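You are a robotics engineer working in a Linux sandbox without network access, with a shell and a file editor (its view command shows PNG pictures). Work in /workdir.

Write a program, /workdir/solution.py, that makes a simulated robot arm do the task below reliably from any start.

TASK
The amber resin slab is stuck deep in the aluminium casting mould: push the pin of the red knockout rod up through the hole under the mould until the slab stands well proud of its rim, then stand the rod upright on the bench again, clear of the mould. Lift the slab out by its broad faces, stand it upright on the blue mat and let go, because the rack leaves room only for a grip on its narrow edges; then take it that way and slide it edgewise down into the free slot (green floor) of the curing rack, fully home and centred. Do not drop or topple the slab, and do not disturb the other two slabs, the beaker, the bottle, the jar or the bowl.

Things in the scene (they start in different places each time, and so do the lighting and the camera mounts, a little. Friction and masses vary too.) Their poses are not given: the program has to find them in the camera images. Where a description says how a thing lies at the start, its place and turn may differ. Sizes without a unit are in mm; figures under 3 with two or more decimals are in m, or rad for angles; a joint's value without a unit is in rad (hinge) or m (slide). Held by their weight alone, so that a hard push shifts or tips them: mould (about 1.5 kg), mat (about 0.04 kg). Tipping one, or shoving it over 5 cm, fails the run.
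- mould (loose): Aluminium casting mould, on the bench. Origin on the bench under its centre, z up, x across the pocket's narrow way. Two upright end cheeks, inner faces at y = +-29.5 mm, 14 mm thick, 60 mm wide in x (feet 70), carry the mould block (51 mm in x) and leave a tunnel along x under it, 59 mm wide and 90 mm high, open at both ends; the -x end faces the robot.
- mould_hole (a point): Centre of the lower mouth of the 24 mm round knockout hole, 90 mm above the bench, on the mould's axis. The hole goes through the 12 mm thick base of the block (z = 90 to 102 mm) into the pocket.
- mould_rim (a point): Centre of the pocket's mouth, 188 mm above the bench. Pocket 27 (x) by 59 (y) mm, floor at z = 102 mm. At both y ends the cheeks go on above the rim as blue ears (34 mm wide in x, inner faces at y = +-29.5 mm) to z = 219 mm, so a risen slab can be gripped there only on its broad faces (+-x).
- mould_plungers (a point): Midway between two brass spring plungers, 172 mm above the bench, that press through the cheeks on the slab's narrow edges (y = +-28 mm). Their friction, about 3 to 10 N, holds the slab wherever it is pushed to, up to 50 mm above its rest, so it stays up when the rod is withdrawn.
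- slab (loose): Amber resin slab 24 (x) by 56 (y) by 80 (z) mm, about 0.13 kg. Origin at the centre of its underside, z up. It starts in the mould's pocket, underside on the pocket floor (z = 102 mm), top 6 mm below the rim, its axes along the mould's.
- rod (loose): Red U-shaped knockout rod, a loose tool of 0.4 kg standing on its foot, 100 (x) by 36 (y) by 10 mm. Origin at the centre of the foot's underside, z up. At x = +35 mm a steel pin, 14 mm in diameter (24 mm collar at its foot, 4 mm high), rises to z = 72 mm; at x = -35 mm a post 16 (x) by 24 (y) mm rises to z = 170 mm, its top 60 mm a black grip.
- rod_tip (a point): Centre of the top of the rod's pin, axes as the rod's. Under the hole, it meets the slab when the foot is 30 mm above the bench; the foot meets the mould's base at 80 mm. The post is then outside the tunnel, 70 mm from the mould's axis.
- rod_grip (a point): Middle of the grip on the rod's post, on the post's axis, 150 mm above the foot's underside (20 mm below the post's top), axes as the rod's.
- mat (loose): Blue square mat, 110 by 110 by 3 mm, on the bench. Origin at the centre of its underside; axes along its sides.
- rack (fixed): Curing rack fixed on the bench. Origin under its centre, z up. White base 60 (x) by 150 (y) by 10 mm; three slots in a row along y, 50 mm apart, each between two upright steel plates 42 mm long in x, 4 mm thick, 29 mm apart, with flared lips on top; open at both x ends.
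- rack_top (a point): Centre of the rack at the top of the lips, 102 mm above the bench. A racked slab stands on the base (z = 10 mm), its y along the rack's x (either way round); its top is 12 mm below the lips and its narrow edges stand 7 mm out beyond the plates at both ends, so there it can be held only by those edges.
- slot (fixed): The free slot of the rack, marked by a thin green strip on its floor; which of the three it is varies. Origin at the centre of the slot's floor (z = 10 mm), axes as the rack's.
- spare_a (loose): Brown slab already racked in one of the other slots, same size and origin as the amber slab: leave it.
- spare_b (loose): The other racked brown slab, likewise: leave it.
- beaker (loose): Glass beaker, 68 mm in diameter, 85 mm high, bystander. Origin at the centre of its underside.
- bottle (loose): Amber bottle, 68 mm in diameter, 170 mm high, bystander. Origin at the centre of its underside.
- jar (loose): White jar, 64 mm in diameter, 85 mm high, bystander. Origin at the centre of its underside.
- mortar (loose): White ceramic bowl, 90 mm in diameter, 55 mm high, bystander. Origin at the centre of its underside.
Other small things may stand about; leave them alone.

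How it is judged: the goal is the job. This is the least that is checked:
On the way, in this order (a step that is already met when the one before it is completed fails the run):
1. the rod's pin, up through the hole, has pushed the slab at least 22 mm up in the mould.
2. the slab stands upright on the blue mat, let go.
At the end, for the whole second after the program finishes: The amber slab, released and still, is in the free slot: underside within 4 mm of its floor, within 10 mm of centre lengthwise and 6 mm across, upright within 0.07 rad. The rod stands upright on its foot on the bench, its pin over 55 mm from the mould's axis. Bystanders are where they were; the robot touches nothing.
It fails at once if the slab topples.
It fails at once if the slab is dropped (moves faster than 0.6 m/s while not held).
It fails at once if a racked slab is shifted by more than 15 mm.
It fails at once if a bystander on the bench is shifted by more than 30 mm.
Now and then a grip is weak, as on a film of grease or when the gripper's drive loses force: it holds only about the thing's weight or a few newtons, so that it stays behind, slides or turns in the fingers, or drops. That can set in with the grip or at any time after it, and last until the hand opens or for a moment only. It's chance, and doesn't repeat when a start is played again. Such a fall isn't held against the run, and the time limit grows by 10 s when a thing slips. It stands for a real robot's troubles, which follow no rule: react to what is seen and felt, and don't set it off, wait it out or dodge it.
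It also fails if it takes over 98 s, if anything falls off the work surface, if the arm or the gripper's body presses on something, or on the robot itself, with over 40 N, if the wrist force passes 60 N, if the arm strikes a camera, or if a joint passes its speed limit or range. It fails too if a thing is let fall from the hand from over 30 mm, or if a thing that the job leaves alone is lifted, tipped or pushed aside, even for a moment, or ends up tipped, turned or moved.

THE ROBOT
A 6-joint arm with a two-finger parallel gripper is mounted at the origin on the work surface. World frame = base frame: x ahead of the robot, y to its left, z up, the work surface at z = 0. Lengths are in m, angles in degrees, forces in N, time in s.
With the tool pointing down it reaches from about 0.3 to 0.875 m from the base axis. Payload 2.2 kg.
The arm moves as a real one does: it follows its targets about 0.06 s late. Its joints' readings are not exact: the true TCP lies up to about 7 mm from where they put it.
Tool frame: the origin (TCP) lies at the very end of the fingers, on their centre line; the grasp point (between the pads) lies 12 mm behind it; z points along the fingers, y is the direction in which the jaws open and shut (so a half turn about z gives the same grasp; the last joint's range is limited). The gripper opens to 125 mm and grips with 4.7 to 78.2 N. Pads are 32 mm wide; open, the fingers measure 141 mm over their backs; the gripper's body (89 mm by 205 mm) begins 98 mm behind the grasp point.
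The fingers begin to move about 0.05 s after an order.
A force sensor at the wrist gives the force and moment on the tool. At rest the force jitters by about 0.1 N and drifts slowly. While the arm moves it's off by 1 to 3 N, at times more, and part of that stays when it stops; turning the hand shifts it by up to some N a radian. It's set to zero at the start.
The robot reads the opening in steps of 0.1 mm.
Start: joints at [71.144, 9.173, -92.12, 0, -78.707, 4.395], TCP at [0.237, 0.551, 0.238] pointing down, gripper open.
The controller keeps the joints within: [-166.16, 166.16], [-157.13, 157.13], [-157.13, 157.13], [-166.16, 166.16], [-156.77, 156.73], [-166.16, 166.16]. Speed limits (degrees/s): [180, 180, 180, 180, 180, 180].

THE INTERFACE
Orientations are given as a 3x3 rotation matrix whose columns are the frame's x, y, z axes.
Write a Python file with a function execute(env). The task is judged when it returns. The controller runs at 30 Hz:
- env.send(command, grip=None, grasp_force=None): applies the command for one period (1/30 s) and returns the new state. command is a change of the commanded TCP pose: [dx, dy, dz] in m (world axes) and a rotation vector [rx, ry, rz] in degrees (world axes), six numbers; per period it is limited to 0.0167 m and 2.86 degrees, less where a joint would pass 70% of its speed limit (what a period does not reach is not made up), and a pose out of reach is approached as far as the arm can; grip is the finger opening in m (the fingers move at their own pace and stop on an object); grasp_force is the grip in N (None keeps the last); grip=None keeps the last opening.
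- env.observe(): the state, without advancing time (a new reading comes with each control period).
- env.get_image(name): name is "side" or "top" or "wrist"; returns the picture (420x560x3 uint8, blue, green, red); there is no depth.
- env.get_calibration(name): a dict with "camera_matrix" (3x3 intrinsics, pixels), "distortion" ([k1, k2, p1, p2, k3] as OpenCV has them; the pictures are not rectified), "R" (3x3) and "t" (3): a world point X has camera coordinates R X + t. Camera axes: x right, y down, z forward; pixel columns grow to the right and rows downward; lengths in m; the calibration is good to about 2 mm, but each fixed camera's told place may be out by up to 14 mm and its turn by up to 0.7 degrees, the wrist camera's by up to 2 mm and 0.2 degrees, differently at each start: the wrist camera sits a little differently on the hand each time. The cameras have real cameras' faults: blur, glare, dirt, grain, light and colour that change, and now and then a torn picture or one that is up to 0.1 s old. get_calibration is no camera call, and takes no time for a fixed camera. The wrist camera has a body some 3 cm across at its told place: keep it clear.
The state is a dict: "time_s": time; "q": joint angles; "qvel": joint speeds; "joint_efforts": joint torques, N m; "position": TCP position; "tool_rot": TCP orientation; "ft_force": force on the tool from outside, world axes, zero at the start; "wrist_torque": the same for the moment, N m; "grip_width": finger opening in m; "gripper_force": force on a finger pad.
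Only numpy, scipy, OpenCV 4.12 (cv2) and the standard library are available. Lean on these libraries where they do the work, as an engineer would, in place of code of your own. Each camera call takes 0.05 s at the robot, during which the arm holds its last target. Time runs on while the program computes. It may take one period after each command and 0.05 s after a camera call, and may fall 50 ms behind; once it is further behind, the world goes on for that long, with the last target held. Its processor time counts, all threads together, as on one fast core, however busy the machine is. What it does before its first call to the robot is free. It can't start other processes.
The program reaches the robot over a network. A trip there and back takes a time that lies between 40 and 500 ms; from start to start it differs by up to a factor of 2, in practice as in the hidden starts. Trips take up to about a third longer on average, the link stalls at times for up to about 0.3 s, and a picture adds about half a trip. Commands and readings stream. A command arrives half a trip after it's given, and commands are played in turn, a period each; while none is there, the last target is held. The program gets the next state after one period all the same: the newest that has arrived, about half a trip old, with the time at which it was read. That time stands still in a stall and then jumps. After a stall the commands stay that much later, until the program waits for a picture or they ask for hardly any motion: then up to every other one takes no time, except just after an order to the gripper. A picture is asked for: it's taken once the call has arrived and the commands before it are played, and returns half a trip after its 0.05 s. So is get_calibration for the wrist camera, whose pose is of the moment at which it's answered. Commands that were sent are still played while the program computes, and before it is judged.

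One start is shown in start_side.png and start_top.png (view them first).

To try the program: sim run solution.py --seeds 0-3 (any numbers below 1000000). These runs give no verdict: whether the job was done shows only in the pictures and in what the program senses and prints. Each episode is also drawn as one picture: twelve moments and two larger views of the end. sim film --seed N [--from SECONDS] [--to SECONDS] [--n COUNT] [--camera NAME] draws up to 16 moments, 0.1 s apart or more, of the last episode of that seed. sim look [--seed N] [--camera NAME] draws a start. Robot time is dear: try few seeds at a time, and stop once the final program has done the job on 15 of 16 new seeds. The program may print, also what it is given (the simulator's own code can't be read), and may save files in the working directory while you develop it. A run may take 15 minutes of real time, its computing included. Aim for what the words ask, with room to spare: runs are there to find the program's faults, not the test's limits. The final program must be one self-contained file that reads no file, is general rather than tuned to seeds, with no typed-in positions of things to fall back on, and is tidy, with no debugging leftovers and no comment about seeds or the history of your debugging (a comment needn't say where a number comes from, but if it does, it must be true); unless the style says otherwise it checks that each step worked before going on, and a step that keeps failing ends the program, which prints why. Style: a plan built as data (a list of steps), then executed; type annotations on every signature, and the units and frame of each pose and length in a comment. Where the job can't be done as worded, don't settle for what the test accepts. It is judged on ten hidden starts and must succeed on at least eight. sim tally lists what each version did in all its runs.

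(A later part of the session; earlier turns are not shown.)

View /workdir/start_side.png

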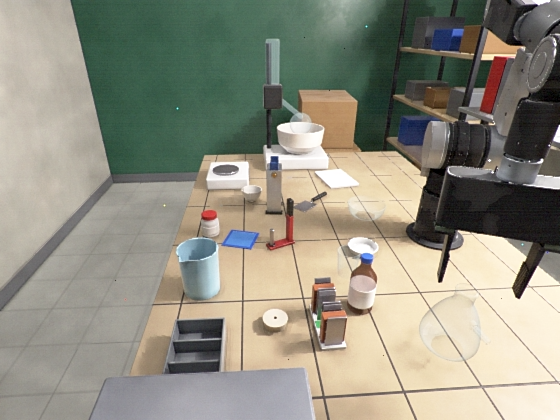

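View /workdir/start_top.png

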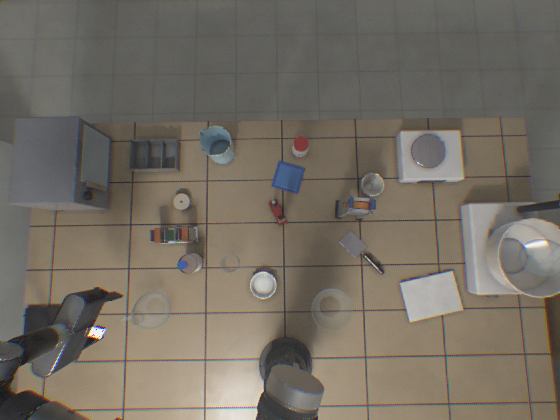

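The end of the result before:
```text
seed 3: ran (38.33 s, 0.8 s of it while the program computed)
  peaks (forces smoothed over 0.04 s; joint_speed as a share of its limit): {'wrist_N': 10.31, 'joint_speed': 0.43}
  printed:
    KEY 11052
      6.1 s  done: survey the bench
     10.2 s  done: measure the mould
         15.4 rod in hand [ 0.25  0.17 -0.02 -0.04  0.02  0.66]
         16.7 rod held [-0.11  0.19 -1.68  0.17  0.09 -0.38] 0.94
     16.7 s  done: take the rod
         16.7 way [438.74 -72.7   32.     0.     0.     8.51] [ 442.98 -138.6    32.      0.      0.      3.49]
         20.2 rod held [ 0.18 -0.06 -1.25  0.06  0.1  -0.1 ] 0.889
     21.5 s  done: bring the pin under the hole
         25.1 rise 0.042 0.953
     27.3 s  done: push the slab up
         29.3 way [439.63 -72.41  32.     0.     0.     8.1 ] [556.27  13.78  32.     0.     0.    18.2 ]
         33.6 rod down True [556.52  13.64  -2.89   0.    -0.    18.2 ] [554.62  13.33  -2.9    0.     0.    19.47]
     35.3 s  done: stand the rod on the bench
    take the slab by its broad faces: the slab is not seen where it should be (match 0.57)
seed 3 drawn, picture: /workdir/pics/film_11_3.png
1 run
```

```bash
cd /workdir; python3 show.py 11052
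```

View /workdir/m.png

View /workdir/f.png

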